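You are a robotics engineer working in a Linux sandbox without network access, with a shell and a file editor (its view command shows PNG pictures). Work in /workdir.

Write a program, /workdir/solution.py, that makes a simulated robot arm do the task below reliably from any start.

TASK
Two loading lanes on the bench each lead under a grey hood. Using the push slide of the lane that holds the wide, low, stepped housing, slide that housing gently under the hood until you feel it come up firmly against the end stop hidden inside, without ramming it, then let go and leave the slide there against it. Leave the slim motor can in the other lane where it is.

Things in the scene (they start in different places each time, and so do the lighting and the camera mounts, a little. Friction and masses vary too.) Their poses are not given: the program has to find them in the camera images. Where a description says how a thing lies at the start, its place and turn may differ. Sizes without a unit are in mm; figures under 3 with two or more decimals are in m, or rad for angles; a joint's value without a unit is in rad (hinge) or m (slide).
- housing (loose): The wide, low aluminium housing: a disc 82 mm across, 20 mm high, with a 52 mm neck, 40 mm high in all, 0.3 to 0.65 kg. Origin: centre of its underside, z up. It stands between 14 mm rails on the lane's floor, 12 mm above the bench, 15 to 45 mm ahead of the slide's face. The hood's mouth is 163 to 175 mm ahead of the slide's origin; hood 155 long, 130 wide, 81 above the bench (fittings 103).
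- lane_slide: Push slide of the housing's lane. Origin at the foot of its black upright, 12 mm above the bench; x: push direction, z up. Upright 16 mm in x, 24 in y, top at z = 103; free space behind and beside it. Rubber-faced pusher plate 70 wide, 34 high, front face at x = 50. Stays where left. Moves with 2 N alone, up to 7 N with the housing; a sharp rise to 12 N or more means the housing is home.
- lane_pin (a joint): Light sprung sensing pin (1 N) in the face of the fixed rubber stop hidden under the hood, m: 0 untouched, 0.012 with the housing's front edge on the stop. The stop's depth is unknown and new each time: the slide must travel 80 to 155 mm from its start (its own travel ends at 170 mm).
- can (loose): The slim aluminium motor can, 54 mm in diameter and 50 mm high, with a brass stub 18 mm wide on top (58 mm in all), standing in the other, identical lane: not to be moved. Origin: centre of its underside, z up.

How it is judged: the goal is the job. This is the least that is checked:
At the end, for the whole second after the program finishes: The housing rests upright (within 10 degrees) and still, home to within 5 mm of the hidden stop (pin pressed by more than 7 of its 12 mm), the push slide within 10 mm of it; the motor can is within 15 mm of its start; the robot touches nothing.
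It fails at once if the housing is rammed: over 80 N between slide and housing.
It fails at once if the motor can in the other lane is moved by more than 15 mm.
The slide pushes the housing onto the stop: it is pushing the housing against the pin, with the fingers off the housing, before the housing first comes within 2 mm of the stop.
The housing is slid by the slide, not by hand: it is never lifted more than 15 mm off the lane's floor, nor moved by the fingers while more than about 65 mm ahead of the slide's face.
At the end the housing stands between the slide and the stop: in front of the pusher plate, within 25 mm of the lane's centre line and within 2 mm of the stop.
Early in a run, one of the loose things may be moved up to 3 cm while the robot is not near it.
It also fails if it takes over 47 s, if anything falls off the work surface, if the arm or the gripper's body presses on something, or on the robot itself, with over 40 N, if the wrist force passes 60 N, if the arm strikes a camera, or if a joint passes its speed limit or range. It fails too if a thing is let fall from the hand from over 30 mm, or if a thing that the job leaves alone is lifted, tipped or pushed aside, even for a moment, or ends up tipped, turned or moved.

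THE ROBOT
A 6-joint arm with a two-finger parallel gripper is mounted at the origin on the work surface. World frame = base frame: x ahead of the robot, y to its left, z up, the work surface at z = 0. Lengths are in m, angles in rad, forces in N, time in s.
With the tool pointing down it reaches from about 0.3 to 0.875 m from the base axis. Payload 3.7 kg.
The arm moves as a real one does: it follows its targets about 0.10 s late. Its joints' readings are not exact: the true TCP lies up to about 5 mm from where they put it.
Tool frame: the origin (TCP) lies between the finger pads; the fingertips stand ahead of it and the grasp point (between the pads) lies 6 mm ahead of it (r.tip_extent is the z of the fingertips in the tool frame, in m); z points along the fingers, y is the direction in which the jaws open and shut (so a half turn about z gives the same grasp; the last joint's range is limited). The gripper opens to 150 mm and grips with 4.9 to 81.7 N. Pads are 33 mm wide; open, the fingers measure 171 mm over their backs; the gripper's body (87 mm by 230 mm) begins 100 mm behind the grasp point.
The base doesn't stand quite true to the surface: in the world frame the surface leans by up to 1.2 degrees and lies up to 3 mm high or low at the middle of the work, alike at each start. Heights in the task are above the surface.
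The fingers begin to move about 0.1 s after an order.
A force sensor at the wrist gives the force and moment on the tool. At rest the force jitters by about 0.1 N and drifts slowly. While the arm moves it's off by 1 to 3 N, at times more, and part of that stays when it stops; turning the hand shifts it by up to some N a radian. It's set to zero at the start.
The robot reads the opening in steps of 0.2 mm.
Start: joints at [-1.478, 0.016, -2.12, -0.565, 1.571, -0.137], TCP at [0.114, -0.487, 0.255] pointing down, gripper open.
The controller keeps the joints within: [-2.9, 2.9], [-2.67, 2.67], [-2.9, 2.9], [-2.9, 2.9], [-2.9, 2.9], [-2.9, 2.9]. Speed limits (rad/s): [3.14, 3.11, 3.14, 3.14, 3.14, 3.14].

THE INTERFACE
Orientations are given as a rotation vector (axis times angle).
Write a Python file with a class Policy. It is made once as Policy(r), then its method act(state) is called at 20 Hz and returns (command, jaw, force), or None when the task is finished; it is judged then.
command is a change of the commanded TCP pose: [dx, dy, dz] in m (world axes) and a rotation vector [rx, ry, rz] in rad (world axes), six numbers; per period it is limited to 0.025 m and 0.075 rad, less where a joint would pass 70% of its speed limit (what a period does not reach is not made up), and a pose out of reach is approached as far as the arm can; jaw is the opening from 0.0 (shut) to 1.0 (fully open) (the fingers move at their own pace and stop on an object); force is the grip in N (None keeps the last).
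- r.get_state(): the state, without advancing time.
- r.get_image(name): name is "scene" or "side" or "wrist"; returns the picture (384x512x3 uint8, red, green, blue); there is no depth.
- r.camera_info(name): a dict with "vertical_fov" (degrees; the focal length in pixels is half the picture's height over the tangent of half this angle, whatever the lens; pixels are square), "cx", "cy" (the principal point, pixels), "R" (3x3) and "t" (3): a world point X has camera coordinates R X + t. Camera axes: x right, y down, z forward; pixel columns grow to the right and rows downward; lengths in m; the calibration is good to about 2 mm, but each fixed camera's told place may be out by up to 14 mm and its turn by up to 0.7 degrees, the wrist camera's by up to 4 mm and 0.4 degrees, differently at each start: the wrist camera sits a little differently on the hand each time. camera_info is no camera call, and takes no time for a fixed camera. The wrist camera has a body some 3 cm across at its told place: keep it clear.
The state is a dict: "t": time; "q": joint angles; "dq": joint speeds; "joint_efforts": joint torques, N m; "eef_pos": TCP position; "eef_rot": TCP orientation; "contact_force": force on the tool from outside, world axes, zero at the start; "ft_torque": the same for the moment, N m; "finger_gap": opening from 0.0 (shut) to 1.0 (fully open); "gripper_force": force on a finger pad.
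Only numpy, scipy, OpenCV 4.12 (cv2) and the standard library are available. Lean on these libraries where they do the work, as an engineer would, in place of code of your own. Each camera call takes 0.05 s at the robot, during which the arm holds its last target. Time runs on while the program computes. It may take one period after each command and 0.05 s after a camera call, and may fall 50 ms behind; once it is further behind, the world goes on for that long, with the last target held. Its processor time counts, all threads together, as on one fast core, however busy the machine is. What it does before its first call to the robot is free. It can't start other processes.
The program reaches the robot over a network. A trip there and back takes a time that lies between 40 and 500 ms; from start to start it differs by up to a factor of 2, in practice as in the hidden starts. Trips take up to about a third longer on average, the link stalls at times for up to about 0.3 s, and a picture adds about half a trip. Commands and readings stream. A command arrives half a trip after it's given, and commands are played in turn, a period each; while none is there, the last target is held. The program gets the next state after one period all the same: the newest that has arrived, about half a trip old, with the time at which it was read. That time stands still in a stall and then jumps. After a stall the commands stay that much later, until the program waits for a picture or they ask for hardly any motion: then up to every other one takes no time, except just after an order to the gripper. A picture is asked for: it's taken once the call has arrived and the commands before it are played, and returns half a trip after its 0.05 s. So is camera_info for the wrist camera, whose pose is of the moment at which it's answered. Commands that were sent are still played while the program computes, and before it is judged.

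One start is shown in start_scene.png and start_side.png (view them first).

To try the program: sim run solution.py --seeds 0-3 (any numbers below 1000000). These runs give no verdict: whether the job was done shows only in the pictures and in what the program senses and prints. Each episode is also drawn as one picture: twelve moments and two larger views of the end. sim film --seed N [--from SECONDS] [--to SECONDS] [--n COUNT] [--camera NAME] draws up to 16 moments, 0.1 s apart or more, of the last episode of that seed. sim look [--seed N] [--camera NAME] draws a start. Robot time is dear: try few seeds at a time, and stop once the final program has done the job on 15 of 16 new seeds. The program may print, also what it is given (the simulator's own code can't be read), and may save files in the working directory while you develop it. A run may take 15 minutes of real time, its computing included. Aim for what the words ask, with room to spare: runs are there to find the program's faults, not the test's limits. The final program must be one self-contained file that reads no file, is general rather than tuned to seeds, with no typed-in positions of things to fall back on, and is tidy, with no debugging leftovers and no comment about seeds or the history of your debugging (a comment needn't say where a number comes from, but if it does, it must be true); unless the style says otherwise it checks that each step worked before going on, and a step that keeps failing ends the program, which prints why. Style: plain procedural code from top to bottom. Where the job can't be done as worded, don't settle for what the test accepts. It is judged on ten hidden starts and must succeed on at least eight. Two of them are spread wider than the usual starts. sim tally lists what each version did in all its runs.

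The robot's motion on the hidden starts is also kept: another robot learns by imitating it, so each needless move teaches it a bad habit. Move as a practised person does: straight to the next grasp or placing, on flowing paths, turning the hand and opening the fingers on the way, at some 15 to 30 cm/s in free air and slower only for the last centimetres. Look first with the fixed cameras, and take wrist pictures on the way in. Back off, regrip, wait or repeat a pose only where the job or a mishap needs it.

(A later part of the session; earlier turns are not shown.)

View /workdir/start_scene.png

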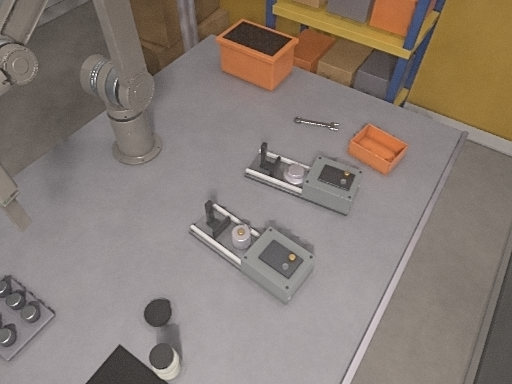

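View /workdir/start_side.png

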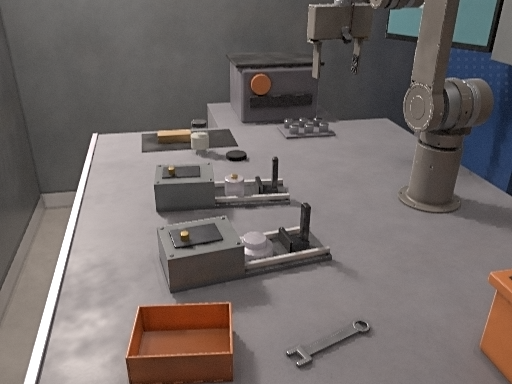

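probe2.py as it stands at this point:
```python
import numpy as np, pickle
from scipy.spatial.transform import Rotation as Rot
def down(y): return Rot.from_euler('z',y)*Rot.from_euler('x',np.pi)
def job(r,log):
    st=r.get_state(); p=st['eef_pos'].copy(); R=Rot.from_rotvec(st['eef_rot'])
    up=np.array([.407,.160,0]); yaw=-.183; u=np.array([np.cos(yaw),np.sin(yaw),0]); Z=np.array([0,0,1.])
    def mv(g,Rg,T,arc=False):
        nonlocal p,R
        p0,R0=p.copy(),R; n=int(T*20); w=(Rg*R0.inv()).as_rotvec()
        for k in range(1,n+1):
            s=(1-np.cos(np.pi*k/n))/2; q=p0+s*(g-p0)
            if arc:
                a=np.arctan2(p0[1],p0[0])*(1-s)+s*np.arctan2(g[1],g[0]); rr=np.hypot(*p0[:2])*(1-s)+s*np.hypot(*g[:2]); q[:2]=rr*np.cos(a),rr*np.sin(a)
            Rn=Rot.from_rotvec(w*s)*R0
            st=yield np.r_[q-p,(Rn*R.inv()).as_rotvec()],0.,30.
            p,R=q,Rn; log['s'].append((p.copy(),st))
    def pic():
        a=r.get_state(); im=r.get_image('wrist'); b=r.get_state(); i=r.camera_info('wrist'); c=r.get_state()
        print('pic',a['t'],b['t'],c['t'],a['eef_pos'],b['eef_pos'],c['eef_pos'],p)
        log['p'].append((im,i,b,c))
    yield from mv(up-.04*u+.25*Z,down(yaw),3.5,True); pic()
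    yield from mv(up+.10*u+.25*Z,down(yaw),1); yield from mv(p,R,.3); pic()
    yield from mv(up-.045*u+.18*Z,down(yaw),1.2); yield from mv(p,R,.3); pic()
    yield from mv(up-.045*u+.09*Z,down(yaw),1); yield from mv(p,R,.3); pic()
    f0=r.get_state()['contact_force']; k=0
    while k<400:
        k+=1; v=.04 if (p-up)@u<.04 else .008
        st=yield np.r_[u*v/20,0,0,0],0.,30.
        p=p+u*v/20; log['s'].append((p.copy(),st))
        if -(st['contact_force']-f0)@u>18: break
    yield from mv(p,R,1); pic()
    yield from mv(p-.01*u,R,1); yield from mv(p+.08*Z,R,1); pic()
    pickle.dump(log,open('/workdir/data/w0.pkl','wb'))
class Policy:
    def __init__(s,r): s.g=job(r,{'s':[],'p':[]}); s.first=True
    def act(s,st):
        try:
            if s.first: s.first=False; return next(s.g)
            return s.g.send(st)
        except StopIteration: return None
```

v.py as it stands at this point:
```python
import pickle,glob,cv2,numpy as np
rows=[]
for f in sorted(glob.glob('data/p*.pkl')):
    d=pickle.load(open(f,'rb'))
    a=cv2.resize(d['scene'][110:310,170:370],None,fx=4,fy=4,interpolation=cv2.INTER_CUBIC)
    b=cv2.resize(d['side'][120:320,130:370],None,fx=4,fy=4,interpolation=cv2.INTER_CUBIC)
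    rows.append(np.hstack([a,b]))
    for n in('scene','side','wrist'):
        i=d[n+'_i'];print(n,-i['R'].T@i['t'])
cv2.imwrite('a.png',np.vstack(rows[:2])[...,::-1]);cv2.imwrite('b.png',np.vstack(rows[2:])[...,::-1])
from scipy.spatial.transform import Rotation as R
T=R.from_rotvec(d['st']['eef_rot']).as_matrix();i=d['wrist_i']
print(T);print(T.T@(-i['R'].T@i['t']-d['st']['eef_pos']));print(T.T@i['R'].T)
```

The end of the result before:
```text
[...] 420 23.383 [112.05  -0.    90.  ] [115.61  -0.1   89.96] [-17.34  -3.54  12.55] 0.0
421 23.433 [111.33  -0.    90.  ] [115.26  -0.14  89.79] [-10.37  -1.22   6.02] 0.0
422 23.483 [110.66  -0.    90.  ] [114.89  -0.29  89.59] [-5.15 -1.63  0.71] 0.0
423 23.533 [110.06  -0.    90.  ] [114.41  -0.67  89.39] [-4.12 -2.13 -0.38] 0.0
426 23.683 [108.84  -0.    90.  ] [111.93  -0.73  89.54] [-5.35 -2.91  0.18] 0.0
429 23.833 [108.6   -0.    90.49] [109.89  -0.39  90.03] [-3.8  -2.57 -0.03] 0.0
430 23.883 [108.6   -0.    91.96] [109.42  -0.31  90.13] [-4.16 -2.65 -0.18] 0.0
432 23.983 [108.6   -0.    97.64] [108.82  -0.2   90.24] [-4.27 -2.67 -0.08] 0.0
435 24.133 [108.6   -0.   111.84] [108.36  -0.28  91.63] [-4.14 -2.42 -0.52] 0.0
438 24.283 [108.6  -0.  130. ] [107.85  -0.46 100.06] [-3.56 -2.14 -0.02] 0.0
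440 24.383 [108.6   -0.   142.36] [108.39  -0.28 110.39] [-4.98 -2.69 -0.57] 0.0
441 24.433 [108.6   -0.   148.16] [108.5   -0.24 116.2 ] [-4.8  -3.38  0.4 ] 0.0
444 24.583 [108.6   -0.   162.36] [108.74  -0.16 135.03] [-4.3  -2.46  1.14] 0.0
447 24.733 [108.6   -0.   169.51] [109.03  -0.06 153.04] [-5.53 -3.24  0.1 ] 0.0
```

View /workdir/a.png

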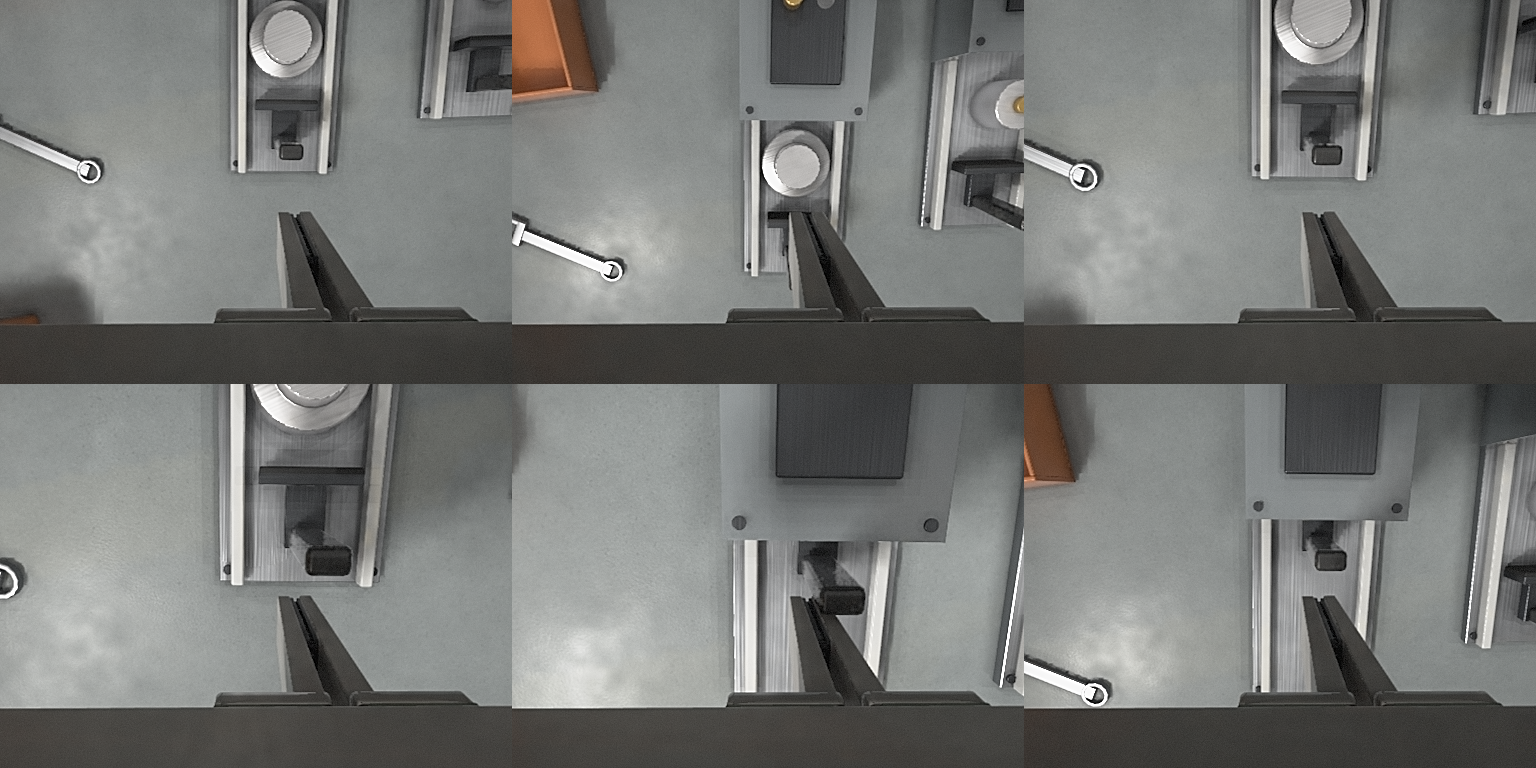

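```bash
cd /workdir; cat > rect.py <<'E'
import pickle,cv2,numpy as np
L=pickle.load(open('data/w0.pkl','rb'))
def P(i):
    f=192/np.tan(np.radians(i['vertical_fov'])/2)
    return np.array([[f,0,i['cx']],[0,f,i['cy']],[0,0,1]])@np.c_[i['R'],i['t']]
up=np.array([.407,.160,0]); yaw=-.183;c,s=np.cos(yaw),np.sin(yaw)
def rect(k,z,x0=-.06,x1=.34):
    im,i=L['p'][k][:2]
    X,Y=np.meshgrid(np.arange(x0,x1,.0005),np.arange(.08,-.0999,-.0005))
    W=np.stack([up[0]+c*X-s*Y,up[1]+s*X+c*Y,X*0+z,X*0+1],-1)@P(i).T
    o=cv2.remap(im,(W[...,0]/W[...,2]).astype('f'),(W[...,1]/W[...,2]).astype('f'),cv2.INTER_CUBIC)
    cv2.putText(o,f'{k} z={z}',(5,15),0,.5,(255,255,0));return o
cv2.imwrite('a.png',np.vstack([np.hstack([rect(a,za),rect(b,zb)]) for a,za,b,zb in[(0,.026,0,.115),(3,.026,3,.115),(1,.026,1,.081),(5,.026,5,.081)]])[...,::-1])
E
python3 rect.py
```

View /workdir/a.png

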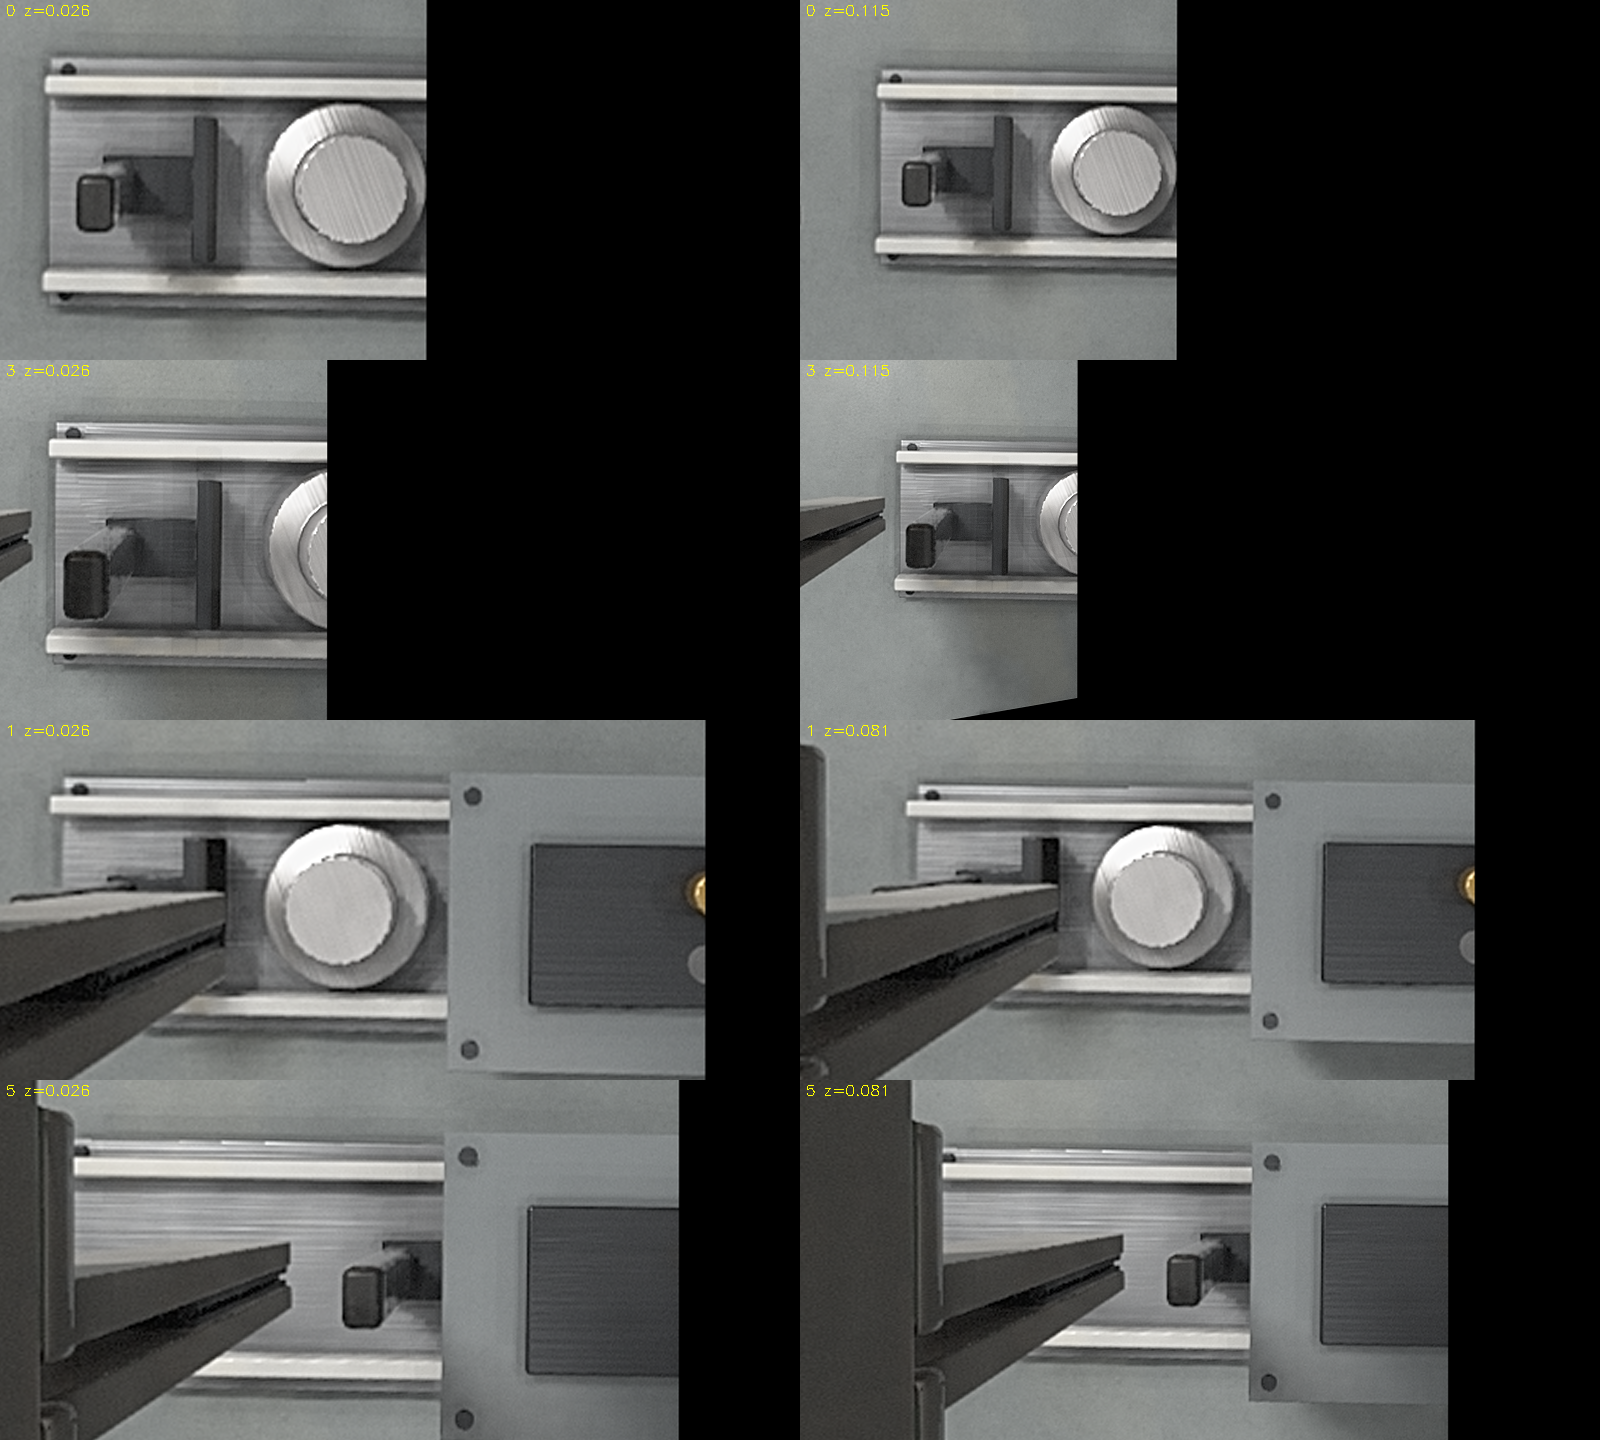

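```bash
cd /workdir; python3 - <<'E'
s=open('probe2.py').read()
a=s.index("    yield from mv(up-.04*u+.25*Z"); b=s.index("    pickle.dump")
s=s[:a]+'''    Rg=down(yaw-np.pi/2)
    yield from mv(up+.22*Z,Rg,3.2,True); yield from mv(p,R,.2); pic()
    yield from mv(up+.112*Z,Rg,1)
    jaw[0]=0.
    yield from mv(p,R,.7)
    f0=r.get_state()['contact_force']; k=0
    while k<400:
        k+=1; v=.05 if (p-up)@u<.11 else .008
        st=yield np.r_[u*v/20,0,0,0],0.,8.
        p=p+u*v/20; log['s'].append((p.copy(),st))
        if -(st['contact_force']-f0)@u>19 or (p-up)@u>.146: break
    yield from mv(p,R,.6)
    jaw[0]=.25
    yield from mv(p,R,.6); yield from mv(p+.08*Z,R,1); pic()
'''+s[b:]
s=s.replace("[.407,.160,0]); yaw=-.183","[.4036,.1474,0]); yaw=-.195; jaw=[.33]").replace("as_rotvec()],0.,30.","as_rotvec()],jaw[0],8.").replace('w0.pkl','w1.pkl')
open('probe3.py','w').write(s)
E
sim run probe3.py --seeds 0; python3 - <<'E'
import pickle,cv2,numpy as np
np.set_printoptions(precision=2,suppress=True)
L=pickle.load(open('data/w1.pkl','rb'))
im=[x[0] for x in L['p']]
cv2.imwrite('a.png',np.hstack(im)[...,::-1])
up=np.array([.4036,.1474,0]); yaw=-.195;Rm=np.array([[np.cos(yaw),np.sin(yaw),0],[-np.sin(yaw),np.cos(yaw),0],[0,0,1]])
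for k,(p,s) in enumerate(L['s']):
    if k>80 and (k%4==0 or k>len(L['s'])-65 and k<len(L['s'])-20 or 88<k<102): print(k,round(s['t'],3),Rm@(p-up)*1e3,Rm@(s['eef_pos']-up)*1e3,Rm@s['contact_force'],round(s['finger_gap']*150,2),round(s['gripper_force'],1))
print(s['q'])
E
```

View /workdir/a.png

```text
seed 0: ran (16.27 s)
  peaks (forces smoothed over 0.04 s; joint_speed as a share of its limit): {'wrist_N': 22.1, 'joint_speed': 0.33}
  printed:
    pic 3.3167 3.6333 3.8 [0.40400645 0.14656122 0.2203695 ] [0.40370655 0.1472121  0.22036732] [0.40363076 0.14720242 0.22028964] [0.4036 0.1474 0.22  ]
    pic 14.4 14.7083 14.8833 [0.54732012 0.11897234 0.17982754] [0.54693282 0.11893333 0.19247891] [0.54676553 0.11889831 0.19234501] [0.54683296 0.11911009 0.192     ]
seed 0 drawn, picture: /workdir/pics/film_6_0.png
1 run
84 4.65 [  0.     0.   117.89] [  0.15  -0.16 153.02] [ 2.58 -0.34 -0.59] 49.46 0.0
88 4.85 [  0.   0. 112.] [ -0.58  -0.46 124.26] [ 2.18 -1.12 -0.9 ] 49.46 0.0
89 4.9 [  0.   0. 112.] [ -0.75  -0.53 119.24] [ 2.39 -0.76 -0.14] 49.46 0.0
90 4.95 [  0.   0. 112.] [ -0.9   -0.59 115.39] [ 2.03 -0.05 -0.64] 49.46 0.0
91 5.0 [  0.   0. 112.] [ -1.01  -0.63 112.82] [ 2.18 -0.68 -0.67] 49.46 0.0
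92 5.05 [  0.   0. 112.] [ -0.93  -0.6  111.67] [ 1.67 -0.53 -0.59] 49.46 0.0
93 5.1 [  0.   0. 112.] [ -0.54  -0.44 111.74] [ 1.46 -0.34 -0.54] 48.22 0.0
94 5.15 [  0.   0. 112.] [ -0.25  -0.32 112.  ] [ 1.37 -0.56 -0.21] 42.42 0.0
95 5.2 [  0.   0. 112.] [ -0.18  -0.29 112.09] [ 1.71 -0.62 -0.14] 34.5 0.0
96 5.25 [  0.   0. 112.] [ -0.12  -0.27 112.2 ] [ 1.75 -0.87  0.15] 26.05 0.0
97 5.3 [  0.   0. 112.] [ -0.08  -0.25 112.29] [ 1.88 -0.41 -0.08] 17.25 0.0
98 5.35 [  0.   0. 112.] [ -0.07  -0.26 112.32] [ 1.91 -0.   -1.8 ] 16.02 8.0
99 5.4 [  0.   0. 112.] [ -0.07  -0.26 112.31] [ 1.79 -0.05 -1.91] 16.02 8.0
100 5.45 [  0.   0. 112.] [ -0.07  -0.26 112.31] [ 1.84 -0.11 -1.75] 16.02 8.0
101 5.5 [  0.   0. 112.] [ -0.07  -0.26 112.31] [ 1.77 -0.2  -1.94] 16.02 8.0
104 5.65 [  7.5  -0.  112. ] [ -0.07  -0.26 112.31] [ 1.76 -0.11 -1.7 ] 16.02 8.0
108 5.85 [ 17.5  -0.  112. ] [  3.09  -0.21 112.39] [-0.54 -2.41 -5.03] 16.02 8.0
112 6.05 [ 27.5  -0.  112. ] [ 14.41  -0.18 112.57] [-0.46 -2.46 -2.8 ] 16.02 8.0
116 6.25 [ 37.5  -0.  112. ] [ 24.76  -0.15 112.72] [-0.93 -3.49  0.42] 16.02 8.0
120 6.45 [ 47.5  -0.  112. ] [ 34.92  -0.11 112.87] [-1.5  -3.21  3.21] 16.02 8.0
124 6.65 [ 57.5  -0.  112. ] [ 45.1   -0.08 113.03] [-0.82 -3.98  5.76] 16.02 8.0
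128 6.85 [ 67.5  -0.  112. ] [ 55.25  -0.05 113.19] [-0.68 -3.93  7.07] 16.02 8.0
132 7.05 [ 77.5  -0.  112. ] [ 65.41  -0.02 113.35] [-1.34 -4.59  7.68] 16.02 8.0
136 7.25 [ 87.5  -0.  112. ] [ 75.56   0.   113.51] [-1.63 -3.68  7.02] 16.02 8.0
140 7.45 [ 97.5  -0.  112. ] [ 85.7    0.03 113.66] [-1.76 -3.48  8.36] 16.02 8.0
144 7.65 [107.5  -0.  112. ] [ 95.85   0.05 113.83] [-1.91 -4.38  8.78] 16.02 8.0
148 7.85 [111.2  -0.  112. ] [105.98   0.08 113.99] [-1.01 -3.74  9.87] 16.02 8.0
152 8.05 [112.8  -0.  112. ] [112.87   0.09 114.1 ] [-1.11 -3.46  9.55] 16.02 8.0
156 8.25 [114.4  -0.  112. ] [114.22   0.1  114.12] [-1.23 -4.12  9.85] 16.02 8.0
160 8.45 [116.  -0. 112.] [115.84   0.1  114.14] [-1.69 -3.99 10.09] 16.02 8.0
164 8.65 [117.6  -0.  112. ] [117.46   0.1  114.17] [-1.22 -4.5   9.53] 16.02 8.0
168 8.85 [119.2  -0.  112. ] [119.08   0.11 114.2 ] [-1.57 -3.72  9.64] 16.02 8.0
172 9.05 [120.8  -0.  112. ] [120.7    0.11 114.22] [-1.65 -4.37  9.97] 16.02 8.0
176 9.25 [122.4  -0.  112. ] [122.32   0.12 114.25] [-1.43 -3.97 10.23] 16.02 8.0
180 9.45 [124.  -0. 112.] [123.94   0.12 114.27] [-1.35 -3.83 10.26] 16.02 8.0
184 9.65 [125.6  -0.  112. ] [125.56   0.12 114.3 ] [-1.04 -4.29 10.32] 16.02 8.0
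188 9.85 [127.2  -0.  112. ] [127.18   0.12 114.32] [-1.19 -3.98 10.62] 16.02 8.0
192 10.05 [128.8  -0.  112. ] [128.78   0.13 114.35] [-2.03 -3.88 10.7 ] 16.02 8.0
196 10.25 [130.4  -0.  112. ] [130.37   0.13 114.37] [-2.26 -3.98 11.09] 16.02 8.0
200 10.45 [132.  -0. 112.] [131.99   0.14 114.41] [-2.05 -3.69 10.93] 16.02 8.0
204 10.65 [133.6  -0.  112. ] [133.6    0.14 114.42] [-1.76 -4.08 11.59] 16.02 8.0
208 10.85 [135.2  -0.  112. ] [135.21   0.14 114.45] [-2.27 -4.12 11.25] 16.02 8.0
212 11.05 [136.8  -0.  112. ] [136.83   0.15 114.48] [-1.81 -3.73 11.46] 16.02 8.0
216 11.25 [138.4  -0.  112. ] [138.44   0.15 114.5 ] [-2.44 -3.96 11.52] 16.02 8.0
217 11.3 [138.8  -0.  112. ] [138.84   0.15 114.5 ] [-2.69 -4.35 11.68] 16.02 8.0
218 11.35 [139.2  -0.  112. ] [139.24   0.15 114.51] [-2.76 -4.14 11.57] 16.02 8.0
219 11.4 [139.6  -0.  112. ] [139.64   0.15 114.52] [-2.58 -4.2  11.57] 16.02 8.0
220 11.45 [140.  -0. 112.] [140.05   0.16 114.53] [-2.65 -4.17 11.34] 16.02 8.0
221 11.5 [140.4  -0.  112. ] [140.37   0.16 114.51] [-6.01 -4.86 14.66] 16.02 8.0
222 11.55 [140.8  -0.  112. ] [140.46   0.23 114.36] [-6.84 -4.32 14.31] 16.02 8.0
223 11.6 [141.2  -0.  112. ] [140.53   0.31 114.16] [-8.06 -4.24 14.43] 16.02 8.0
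224 11.65 [141.6  -0.  112. ] [140.59   0.4  113.94] [-8.92 -3.99 14.83] 16.02 8.0
225 11.7 [142.   0. 112.] [140.64   0.48 113.71] [-10.13  -4.13  14.6 ] 16.02 8.0
226 11.75 [142.4   0.  112. ] [140.71   0.56 113.47] [-10.88  -4.11  14.68] 16.02 8.0
227 11.8 [142.8   0.  112. ] [140.77   0.65 113.23] [-12.15  -3.51  14.77] 16.02 8.0
228 11.85 [143.2   0.  112. ] [140.82   0.73 113.  ] [-13.37  -3.65  14.82] 16.02 8.0
229 11.9 [143.6   0.  112. ] [140.89   0.81 112.76] [-13.94  -3.34  14.59] 16.19 8.0
230 11.95 [144.   0. 112.] [141.05   0.87 112.59] [-13.75  -3.15  14.42] 16.37 8.0
231 12.0 [144.4   0.  112. ] [141.38   0.88 112.54] [-14.    -3.37  14.39] 17.07 8.0
232 12.05 [144.8   0.  112. ] [141.77   0.89 112.53] [-14.3   -3.36  14.21] 17.95 8.0
233 12.1 [145.2   0.  112. ] [142.18   0.9  112.53] [-14.2   -3.37  14.37] 18.66 8.0
234 12.15 [145.6   0.  112. ] [142.58   0.9  112.54] [-13.86  -3.29  14.54] 19.54 8.0
235 12.2 [146.   0. 112.] [142.97   0.9  112.53] [-14.09  -3.41  14.84] 20.24 8.0
236 12.25 [146.   0. 112.] [143.38   0.9  112.54] [-14.33  -2.86  14.66] 21.12 8.0
237 12.3 [146.   0. 112.] [143.78   0.9  112.54] [-14.61  -3.02  14.5 ] 21.82 8.0
238 12.35 [146.   0. 112.] [144.18   0.9  112.54] [-14.32  -2.84  14.62] 22.7 8.0
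239 12.4 [146.   0. 112.] [144.57   0.91 112.54] [-14.85  -3.02  14.62] 23.58 8.0
240 12.45 [146.   0. 112.] [144.93   0.91 112.55] [-14.71  -3.15  14.81] 24.29 8.0
241 12.5 [146.   0. 112.] [145.12   0.91 112.55] [-14.23  -2.96  14.8 ] 24.64 8.0
242 12.55 [146.   0. 112.] [145.17   0.91 112.54] [-14.26  -3.04  14.9 ] 24.64 8.0
243 12.6 [146.   0. 112.] [145.17   0.91 112.54] [-14.13  -3.05  14.97] 24.64 8.0
244 12.65 [146.   0. 112.] [145.16   0.91 112.54] [-14.27  -3.02  15.  ] 24.64 8.0
245 12.7 [146.   0. 112.] [145.16   0.91 112.54] [-14.24  -2.95  14.88] 24.64 8.0
246 12.75 [146.   0. 112.] [145.16   0.91 112.54] [-14.4   -3.09  15.01] 24.64 8.0
247 12.8 [146.   0. 112.] [145.17   0.91 112.54] [-14.32  -2.94  15.  ] 24.64 8.0
248 12.85 [146.   0. 112.] [145.16   0.91 112.54] [-14.36  -3.05  14.94] 24.64 8.0
249 12.9 [146.   0. 112.] [145.16   0.91 112.54] [-14.3   -2.9   15.01] 24.64 8.0
250 12.95 [146.   0. 112.] [145.17   0.91 112.54] [-14.41  -3.03  14.86] 24.64 8.0
251 13.0 [146.   0. 112.] [145.17   0.91 112.54] [-14.25  -3.04  14.87] 24.64 8.0
252 13.05 [146.   0. 112.] [145.16   0.91 112.54] [-14.32  -3.05  14.94] 24.64 8.0
253 13.1 [146.   0. 112.] [145.34   0.87 112.56] [ 1.6   0.23 -0.03] 26.05 0.1
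254 13.15 [146.   0. 112.] [145.86   0.73 112.6 ] [ 2.09 -0.33 -0.02] 31.86 0.0
255 13.2 [146.   0. 112.] [146.21   0.56 112.55] [ 1.78 -0.18  0.29] 35.55 0.0
256 13.25 [146.   0. 112.] [146.28   0.36 112.42] [ 1.66 -0.29 -0.11] 36.78 0.0
257 13.3 [146.   0. 112.] [146.31   0.23 112.36] [ 1.78 -0.53 -0.39] 37.31 0.0
258 13.35 [146.   0. 112.] [146.33   0.15 112.34] [ 1.68 -0.44  0.07] 37.49 0.0
259 13.4 [146.   0. 112.] [146.35   0.1  112.34] [ 1.54 -0.41 -0.04] 37.49 0.0
260 13.45 [146.     0.   112.49] [146.37   0.06 112.35] [ 1.35 -0.27  0.14] 37.49 0.0
264 13.65 [146.     0.   123.72] [146.36  -0.03 112.34] [ 1.4  -0.36 -0.17] 37.49 0.0
268 13.85 [146.     0.   145.74] [144.75  -0.55 116.84] [ 1.04 -0.39 -0.3 ] 37.49 0.0
272 14.05 [146.     0.   170.16] [145.93  -0.21 137.91] [ 1.21  0.33 -0.11] 37.49 0.0
276 14.25 [146.     0.   187.64] [146.24  -0.12 163.02] [ 2.25 -0.53 -0.33] 37.49 0.0
[ 0.09  0.28 -2.09 -0.8   1.57  1.86]
```

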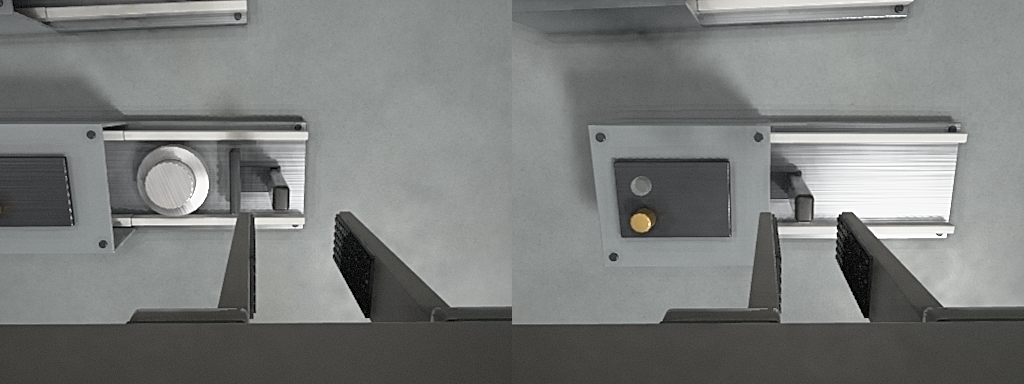

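```bash
cd /workdir; cat > solution.py <<'E'
"""Slide the wide housing under its hood until it meets the hidden stop.

A fixed camera finds both lanes and tells them apart by the can's brass stub; one
wrist picture on the way in refines the lane's pose. The hand takes the slide's
upright lightly, front to back. Held that way the jaws give at twice the grip
force, which caps the push on the stop however late the force reading arrives.

Lane frame: origin on the bench under the middle of the hood's mouth, x in the
push direction, z up. A lane pose is (x, y, z, yaw, slide), where slide is the
upright's x in the lane frame. Units: m, rad, N, s.
"""
import itertools

import cv2
import numpy as np
from scipy.optimize import minimize
from scipy.spatial.transform import Rotation

cv2.setNumThreads(1)

DT = 0.05
UP = np.array([0.0, 0.0, 1.0])
JAW_SPAN = 0.150

# Lane geometry
FLOOR_Z, RAIL_Z, PUSHER_Z, STUB_Z = 0.012, 0.026, 0.046, 0.068
HOOD_Z, PLATE_Z, UPRIGHT_Z = 0.081, 0.083, 0.115
RAIL_Y, RAIL_WIDTH = 0.049, 0.010
LAMP = np.array([0.1095, 0.016, 0.098])
SLIDE_START = -0.169
UPRIGHT_THICKNESS = 0.016

# Vision
MIN_COARSE_SCORE, MIN_FINE_SCORE = 0.30, 0.30
MIN_BRASS = 20.0

# Motion
FREE_SPEED = 0.28
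MIN_RADIUS = 0.37           # the path keeps about this far from the base axis
LOOK_Z = 0.22               # TCP height for the wrist picture
TIP_Z = 0.096               # fingertips: below the upright's top, above the hood
LIFT = 0.06
OPENING = 0.050
GRIP = 10.0
BUMP_FORCE = 15.0

# Push
PUSH_SPEED, FEEL_SPEED = 0.06, 0.02
MIN_TRAVEL, MAX_TRAVEL, TRAVEL_MARGIN = 0.080, 0.155, 0.008
HOME_FORCE = 12.0
GIVE, MAX_GIVE = 0.00025, 0.008     # across the lane: m/s per N, and m in all
TRIES = 3


class Failure(Exception):
    """A step kept failing."""


# ---------------------------------------------------------------- lane models
# A model is a list of features (pairs, on_slide, signed). pairs holds points
# [pair, (light, dark), xyz]; a feature that is not signed may show either way round.

def line_pairs(start, end, count, to_light, to_dark):
    points = np.linspace(start, end, count)
    return np.stack([points + to_light, points + to_dark], axis=1)


def rim_pairs(x0, x1, half_y, z, step):
    """Pairs across the rim of a dark, level rectangle."""
    dx, dy = np.array([step, 0, 0]), np.array([0, step, 0])
    a, b, h = x0 + step, x1 - step, half_y - step
    return np.concatenate([line_pairs((a, half_y, z), (b, half_y, z), 5, dy, -dy),
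                           line_pairs((a, -half_y, z), (b, -half_y, z), 5, -dy, dy),
                           line_pairs((x0, -h, z), (x0, h, z), 5, -dx, dx),
                           line_pairs((x1, -h, z), (x1, h, z), 5, dx, -dx)])


def screw_pairs(xs, inner, outer):
    """Pairs across the dark screw heads on the hood's top."""
    turn = np.arange(8) * np.pi / 4
    ring = np.c_[np.cos(turn), np.sin(turn), np.zeros(8)]
    return np.concatenate([np.stack([ring * outer, ring * inner], axis=1) + (x, y, HOOD_Z)
                           for x in xs for y in (-0.055, 0.055)])


def coarse_model():
    """The lane as it looks from afar, from any side."""
    model = [(screw_pairs((0.010, 0.145), 0.0, 0.008), False, True),
             (rim_pairs(0.036, 0.134, 0.034, PLATE_Z, 0.005), False, False)]
    for y in (-RAIL_Y, RAIL_Y):
        rail = [line_pairs((-0.195, y, RAIL_Z - 0.003), (-0.04, y, RAIL_Z - 0.003), 8, 0, aside)
                for aside in ((0, 0.014, 0), (0, -0.014, 0))]
        model.append((np.concatenate(rail), False, True))
    upright = [line_pairs((0, 0, 0.06), (0, 0, 0.108), 5, (x, 0, 0), 0) for x in (-0.03, 0.03)]
    model.append((np.concatenate(upright), True, True))
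    return model


def fine_model(step):
    """The lane as the wrist camera sees it from above, from the lane's right."""
    dy = np.array([0, step, 0])
    model = [(screw_pairs((0.010,), max(0.004 - step, 0), 0.004 + step), False, True),
             (rim_pairs(-0.008, 0.008, 0.012, UPRIGHT_Z, step), True, True),
             (rim_pairs(0.040, 0.050, 0.035, PUSHER_Z, step), True, True)]
    for y in (-RAIL_Y, RAIL_Y):
        left, right = y + RAIL_WIDTH / 2, y - RAIL_WIDTH / 2
        rail = [line_pairs((-0.195, left, RAIL_Z), (-0.03, left, RAIL_Z), 16, -dy, dy),
                line_pairs((-0.195, right, FLOOR_Z), (-0.03, right, FLOOR_Z), 16, dy, -dy)]
        model.append((np.concatenate(rail), False, True))
    return model


# --------------------------------------------------------------------- vision

def intrinsics(info, image):
    focal = image.shape[0] / 2 / np.tan(np.radians(info["vertical_fov"]) / 2)
    return np.array([[focal, 0, info["cx"]], [0, focal, info["cy"]], [0, 0, 1]])


def projection(info, image):
    return intrinsics(info, image) @ np.c_[info["R"], info["t"]]


def lane_to_world(poses, points):
    """Lane-frame points [n, 3] or [poses, n, 3] in the world: [poses, n, 3]."""
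    poses = np.atleast_2d(poses)
    turn = Rotation.from_rotvec(poses[:, 3:4] * UP).as_matrix()
    return points @ turn.transpose(0, 2, 1) + poses[:, None, :3]


def sample(plane, camera, world):
    """Values of a one-channel picture at world points [poses, n, 3]."""
    pixels = (world @ camera[:, :3].T + camera[:, 3]).astype(np.float32)
    return cv2.remap(plane, pixels[..., 0] / pixels[..., 2], pixels[..., 1] / pixels[..., 2],
                     cv2.INTER_LINEAR, borderMode=cv2.BORDER_REPLICATE)


def log_grey(image, blur):
    grey = cv2.cvtColor(image, cv2.COLOR_RGB2GRAY).astype(np.float32)
    return cv2.GaussianBlur(np.log(grey + 15), (0, 0), blur)


def yellowness(image):
    """High on amber and brass, about zero on grey."""
    red, green, blue = cv2.split(image.astype(np.float32))
    return cv2.GaussianBlur(np.minimum(red, green) - blue, (0, 0), 0.8)


def match(model, grey, camera, poses):
    """How well each pose lays the model on the picture, up to 1."""
    poses = np.atleast_2d(poses)
    points = np.concatenate([pairs.reshape(-1, 3) for pairs, _, _ in model])
    sizes = np.array([len(pairs) for pairs, _, _ in model])
    points = np.tile(points, (len(poses), 1, 1))
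    points[..., 0] += poses[:, 4:5] * np.repeat([feature[1] for feature in model], 2 * sizes)
    values = sample(grey, camera, lane_to_world(poses, points))
    contrast = np.tanh(2.5 * (values[:, 0::2] - values[:, 1::2]))
    scores = np.add.reduceat(contrast, np.cumsum(sizes) - sizes, axis=1) / sizes
    return np.where([feature[2] for feature in model], scores, np.abs(scores)).mean(axis=1)


def best_pose(model, grey, camera, poses):
    scores = match(model, grey, camera, poses)
    return poses[scores.argmax()], scores.max()


def grid(pose, x=(0,), y=(0,), z=(0,), yaw=(0,), slide=(0,)):
    return pose + np.array(list(itertools.product(x, y, z, yaw, slide)))


def brass_in_lane(yellow, camera, pose):
    """The strongest brass colour where a can's stub could stand in this lane."""
    strip = np.array(list(itertools.product(np.arange(-0.105, -0.005, 0.003),
                                            np.arange(-0.018, 0.019, 0.003), [STUB_Z])))
    return float(sample(yellow, camera, lane_to_world(pose, strip)).max())


def find_lanes(image, camera):
    """The two best lanes in a fixed camera's picture as (brass, pose), least brass first."""
    grey, yellow, model = log_grey(image, 0.7), yellowness(image), coarse_model()
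    _, _, stats, centres = cv2.connectedComponentsWithStats((yellow > MIN_BRASS).astype(np.uint8))
    found = []
    for area, centre in zip(stats[1:, cv2.CC_STAT_AREA], centres[1:]):
        # Take each small yellow spot for a hood's lamp and swing the lane about it.
        on_plane = np.linalg.solve(np.c_[camera[:, :2], camera[:, 2] * LAMP[2] + camera[:, 3]],
                                   [*centre, 1])
        lamp = on_plane[:2] / on_plane[2]
        if not (3 <= area <= 200 and lamp[0] > 0 and 0.4 < np.linalg.norm(lamp) < 1.15):
            continue
        poses = grid([0, 0, 0, 0, SLIDE_START], yaw=np.radians(np.arange(-80, 81, 1.0)))
        poses[:, :2] = lamp - lane_to_world(poses, LAMP[None])[:, 0, :2]
        pose, score = best_pose(model, grey, camera, poses)
        if score < MIN_COARSE_SCORE / 2:
            continue
        for step in (0.004, 0.002):
            near = step * np.arange(-2, 3)
            pose, score = best_pose(model, grey, camera, grid(pose, x=near, y=near, yaw=5 * near))
        found.append((score, pose))
    lanes = []
    for score, pose in sorted(found, key=lambda entry: -entry[0]):
        if score > MIN_COARSE_SCORE and all(np.linalg.norm(pose[:2] - other[:2]) > 0.1 for other in lanes):
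            lanes.append(pose)
    return sorted(((brass_in_lane(yellow, camera, pose), pose) for pose in lanes[:2]),
                  key=lambda entry: entry[0])


def refine_lane(image, camera, guess):
    """The lane's pose and match score in a wrist picture."""
    grey, model = log_grey(image, 2.0), fine_model(0.004)
    wide = np.arange(-0.036, 0.037, 0.004)
    pose, _ = best_pose(model, grey, camera, grid(guess, x=wide, y=wide, yaw=(-0.03, 0, 0.03)))
    near = 0.002 * np.arange(-1, 2)
    pose, _ = best_pose(model, grey, camera,
                        grid(pose, x=2 * near, y=near, yaw=6 * near, slide=0.002 * np.arange(-4, 5)))
    grey, model = log_grey(image, 1.0), fine_model(0.002)
    simplex = pose + np.vstack([np.zeros(5), np.diag([0.002, 0.002, 0.005, 0.01, 0.002])])
    fit = minimize(lambda p: -match(model, grey, camera, p)[0], pose, method="Nelder-Mead",
                   options={"initial_simplex": simplex, "xatol": 2e-4, "fatol": 1e-3, "maxfev": 250})
    return fit.x, -fit.fun
E
cat > off.py <<'E'
import pickle,glob,cv2,numpy as np,time,sys
import solution as S
np.set_printoptions(precision=4,suppress=True)
D=[pickle.load(open(f,'rb')) for f in sorted(glob.glob('data/p*.pkl'))]
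seeds=sorted(int(f[12:-4]) for f in glob.glob('looks/scene_*'))
def draw(im,cam,pose,model,k,col=(255,0,0)):
    for pairs,sl,_ in model:
        p=pairs.reshape(-1,3)+[pose[4]*sl,0,0]
        w=S.lane_to_world(pose,p)[0]@cam[:,:3].T+cam[:,3];w=(w[:,:2]/w[:,2:]+.5)*k-.5
        for j,q in enumerate(w): cv2.circle(im,tuple(np.round(q).astype(int)),1,col if j%2 else (0,255,0),-1)
if __name__=='__main__':
  for s in seeds:
    o=f'{s}'
    for c in('scene','side'):
        im=cv2.imread(f'looks/{c}_{s}.png')[...,::-1].copy();cam=S.projection(D[3][c+'_i'],im)
        t=time.process_time();L=S.find_lanes(im,cam);t=time.process_time()-t
        g=S.log_grey(im,.7)
        o+=f' | {c} {t:.2f}s '+' '.join(f'[b{b:3.0f} s{S.match(S.coarse_model(),g,cam,p)[0]:.2f} {p[0]:.2f} {p[1]:+.2f} {np.degrees(p[3]):+3.0f}]' for b,p in L)
    print(o)
E
OMP_NUM_THREADS=1 python3 off.py
cat > off2.py <<'E'
from off import *
L=pickle.load(open('data/w1.pkl','rb'));im,i=L['p'][0][:2];cam=S.projection(i,im)
g=S.find_lanes(D[1]['scene'],S.projection(D[1]['scene_i'],im))[0][1]
t=time.process_time();p,s=S.refine_lane(im,cam,g);print(g,p,s,time.process_time()-t,S.lane_to_world(p,np.array([[p[4],0,0]])))
b=cv2.resize(im,None,fx=5,fy=5,interpolation=cv2.INTER_CUBIC);draw(b,cam,p,S.fine_model(.002),5);cv2.imwrite('a.png',b[500:1400,300:1700,::-1])
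from scipy.spatial.transform import Rotation as R
for f in('w0','w1'):
  for im,i,b,c in pickle.load(open(f'data/{f}.pkl','rb'))['p']:
    T=R.from_rotvec(c['eef_rot']).as_matrix();print(T.T@(-i['R'].T@i['t']-c['eef_pos']),R.from_matrix(T.T@i['R'].T).as_rotvec())
E
OMP_NUM_THREADS=1 python3 off2.py
```

View /workdir/a.png

```text
100 | scene 0.03s [b  5 s0.57 0.52 +0.29  -8] [b 56 s0.49 0.63 -0.16  -4] | side 0.02s [b  6 s0.66 0.51 +0.33 -13] [b 30 s0.34 0.60 -0.10  -8]
101 | scene 0.02s [b  6 s0.80 0.57 -0.22  +4] [b 38 s0.72 0.58 +0.11 -17] | side 0.03s [b  4 s0.42 0.57 -0.11  +7] [b 44 s0.37 0.59 +0.19 -14]
102 | scene 0.02s [b  9 s0.82 0.60 +0.23  -3] [b 42 s0.77 0.59 -0.16  +8] | side 0.03s [b  6 s0.59 0.61 +0.27  -6] [b 30 s0.48 0.59 -0.11  +7]
103 | scene 0.03s [b  7 s0.73 0.61 -0.11  +7] [b 44 s0.76 0.61 +0.10 +17] | side 0.03s [b  3 s0.56 0.61 -0.08  +3] [b 39 s0.62 0.62 +0.14 +13]
104 | scene 0.04s [b  3 s0.76 0.59 +0.16  -9] [b 48 s0.74 0.59 -0.14  +4] | side 0.03s [b  4 s0.52 0.57 +0.21  -7] [b 33 s0.42 0.57 -0.07  +7]
105 | scene 0.03s [b  7 s0.73 0.62 +0.15  +1] [b 49 s0.70 0.59 -0.19  -5] | side 0.03s [b 10 s0.72 0.62 +0.21  +1] [b 31 s0.55 0.59 -0.12  -5]
106 | scene 0.04s [b  3 s0.58 0.61 -0.15  +0] [b 44 s0.55 0.60 +0.15 -15] | side 0.02s [b 34 s0.71 0.63 +0.16 -16]
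107 | scene 0.02s [b  5 s0.79 0.60 +0.17  +6] [b 47 s0.72 0.58 -0.21  +6] | side 0.02s [b  2 s0.74 0.60 +0.17  +2] [b 22 s0.50 0.59 -0.20  +2]
108 | scene 0.03s [b  6 s0.74 0.61 +0.08  -5] [b 50 s0.73 0.58 -0.25 +11] | side 0.03s [b 15 s0.58 0.60 +0.13  -3] [b 35 s0.53 0.58 -0.19 +13]
109 | scene 0.03s [b  2 s0.55 0.52 -0.28  -3] [b 34 s0.56 0.62 +0.20  -8] | side 0.04s [b  3 s0.57 0.48 -0.27  -5] [b 39 s0.72 0.60 +0.23 -11]
110 | scene 0.02s [b  6 s0.79 0.64 -0.02  -1] [b 34 s0.71 0.65 +0.17  +0] | side 0.02s [b  6 s0.52 0.63 +0.04  +0] [b 48 s0.55 0.63 +0.21  +0]
111 | scene 0.03s [b  6 s0.74 0.58 +0.20  +3] [b 48 s0.75 0.60 -0.20 +22] | side 0.04s [b  6 s0.48 0.54 +0.26  +7] [b 26 s0.46 0.58 -0.11 +25]
112 | scene 0.03s [b  8 s0.77 0.54 +0.25 -12] [b 41 s0.73 0.56 -0.15  -2] | side 0.03s [b  8 s0.73 0.51 +0.29 -11] [b 25 s0.56 0.53 -0.13  -0]
113 | scene 0.03s [b  5 s0.67 0.59 +0.12  +3] [b 45 s0.73 0.62 -0.15  -3] | side 0.03s [b  6 s0.72 0.59 +0.18  +2] [b 25 s0.63 0.63 -0.09  -3]
114 | scene 0.03s [b  3 s0.76 0.49 -0.27  +3] [b 33 s0.72 0.59 +0.12  -3] | side 0.02s [b  7 s0.48 0.47 -0.25  -2] [b 32 s0.63 0.58 +0.15  -6]
115 | scene 0.02s [b  0 s0.79 0.49 -0.27  +7] [b 28 s0.68 0.62 +0.14  +1] | side 0.02s [b  2 s0.49 0.48 -0.19  +3] [b 37 s0.70 0.62 +0.22  -3]
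116 | scene 0.03s [b  9 s0.48 0.54 +0.15 +13] [b 52 s0.50 0.58 -0.15  -5] | side 0.02s [b 10 s0.52 0.58 +0.20 +10] [b 25 s0.56 0.60 -0.10  -8]
117 | scene 0.03s [b  6 s0.66 0.55 +0.22  -3] [b 39 s0.72 0.59 -0.23 -13] | side 0.04s [b  6 s0.51 0.55 +0.31  -2] [b 23 s0.49 0.61 -0.12 -11]
118 | scene 0.03s [b  1 s0.58 0.54 -0.24  -7] [b 32 s0.44 0.64 +0.21 +20] | side 0.02s [b 37 s0.57 0.64 +0.27 +19]
119 | scene 0.02s [b  5 s0.72 0.64 +0.10  -9] [b 51 s0.45 0.59 -0.23 -26] | side 0.04s [b  7 s0.65 0.60 +0.11  -8] [b 29 s0.58 0.55 -0.23 -25]
120 | scene 0.03s [b  1 s0.69 0.57 +0.20  +7] [b 36 s0.74 0.59 -0.17 +11] | side 0.03s [b  3 s0.67 0.57 +0.29  +2] [b 22 s0.50 0.58 -0.07  +7]
121 | scene 0.02s [b  6 s0.77 0.65 +0.22  -2] [b 40 s0.78 0.65 -0.14 -12] | side 0.03s [b  5 s0.59 0.62 +0.27  -2] [b 26 s0.40 0.64 -0.06 -12]
122 | scene 0.04s [b  8 s0.59 0.62 +0.11  -6] [b 46 s0.65 0.65 -0.15  -8] | side 0.03s [b 10 s0.66 0.58 +0.12 -10] [b 31 s0.45 0.60 -0.16 -14]
123 | scene 0.03s [b  4 s0.77 0.57 -0.26  -8] [b 35 s0.78 0.64 +0.13  -4] | side 0.02s [b  3 s0.60 0.57 -0.21  -6] [b 38 s0.79 0.62 +0.19  -3]
[ 0.5651  0.1326  0.     -0.1994 -0.169 ] [ 0.5678  0.1148  0.0006 -0.1902 -0.1672] 0.6531417381763458 0.04647968600000002 [[[0.4037 0.1464 0.0006]]]
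[ 0.0773 -0.0238 -0.1906] [-0.1846 -0.1853  1.5635]
[ 0.0773 -0.0238 -0.1906] [-0.1846 -0.1853  1.5635]
[ 0.0773 -0.0238 -0.1906] [-0.1846 -0.1853  1.5635]
[ 0.0773 -0.0238 -0.1906] [-0.1846 -0.1853  1.5635]
[ 0.0773 -0.0238 -0.1906] [-0.1846 -0.1853  1.5635]
[ 0.0773 -0.0238 -0.1906] [-0.1846 -0.1853  1.5635]
[ 0.0773 -0.0238 -0.1906] [-0.1846 -0.1853  1.5635]
[ 0.0773 -0.0238 -0.1906] [-0.1846 -0.1853  1.5635]
```

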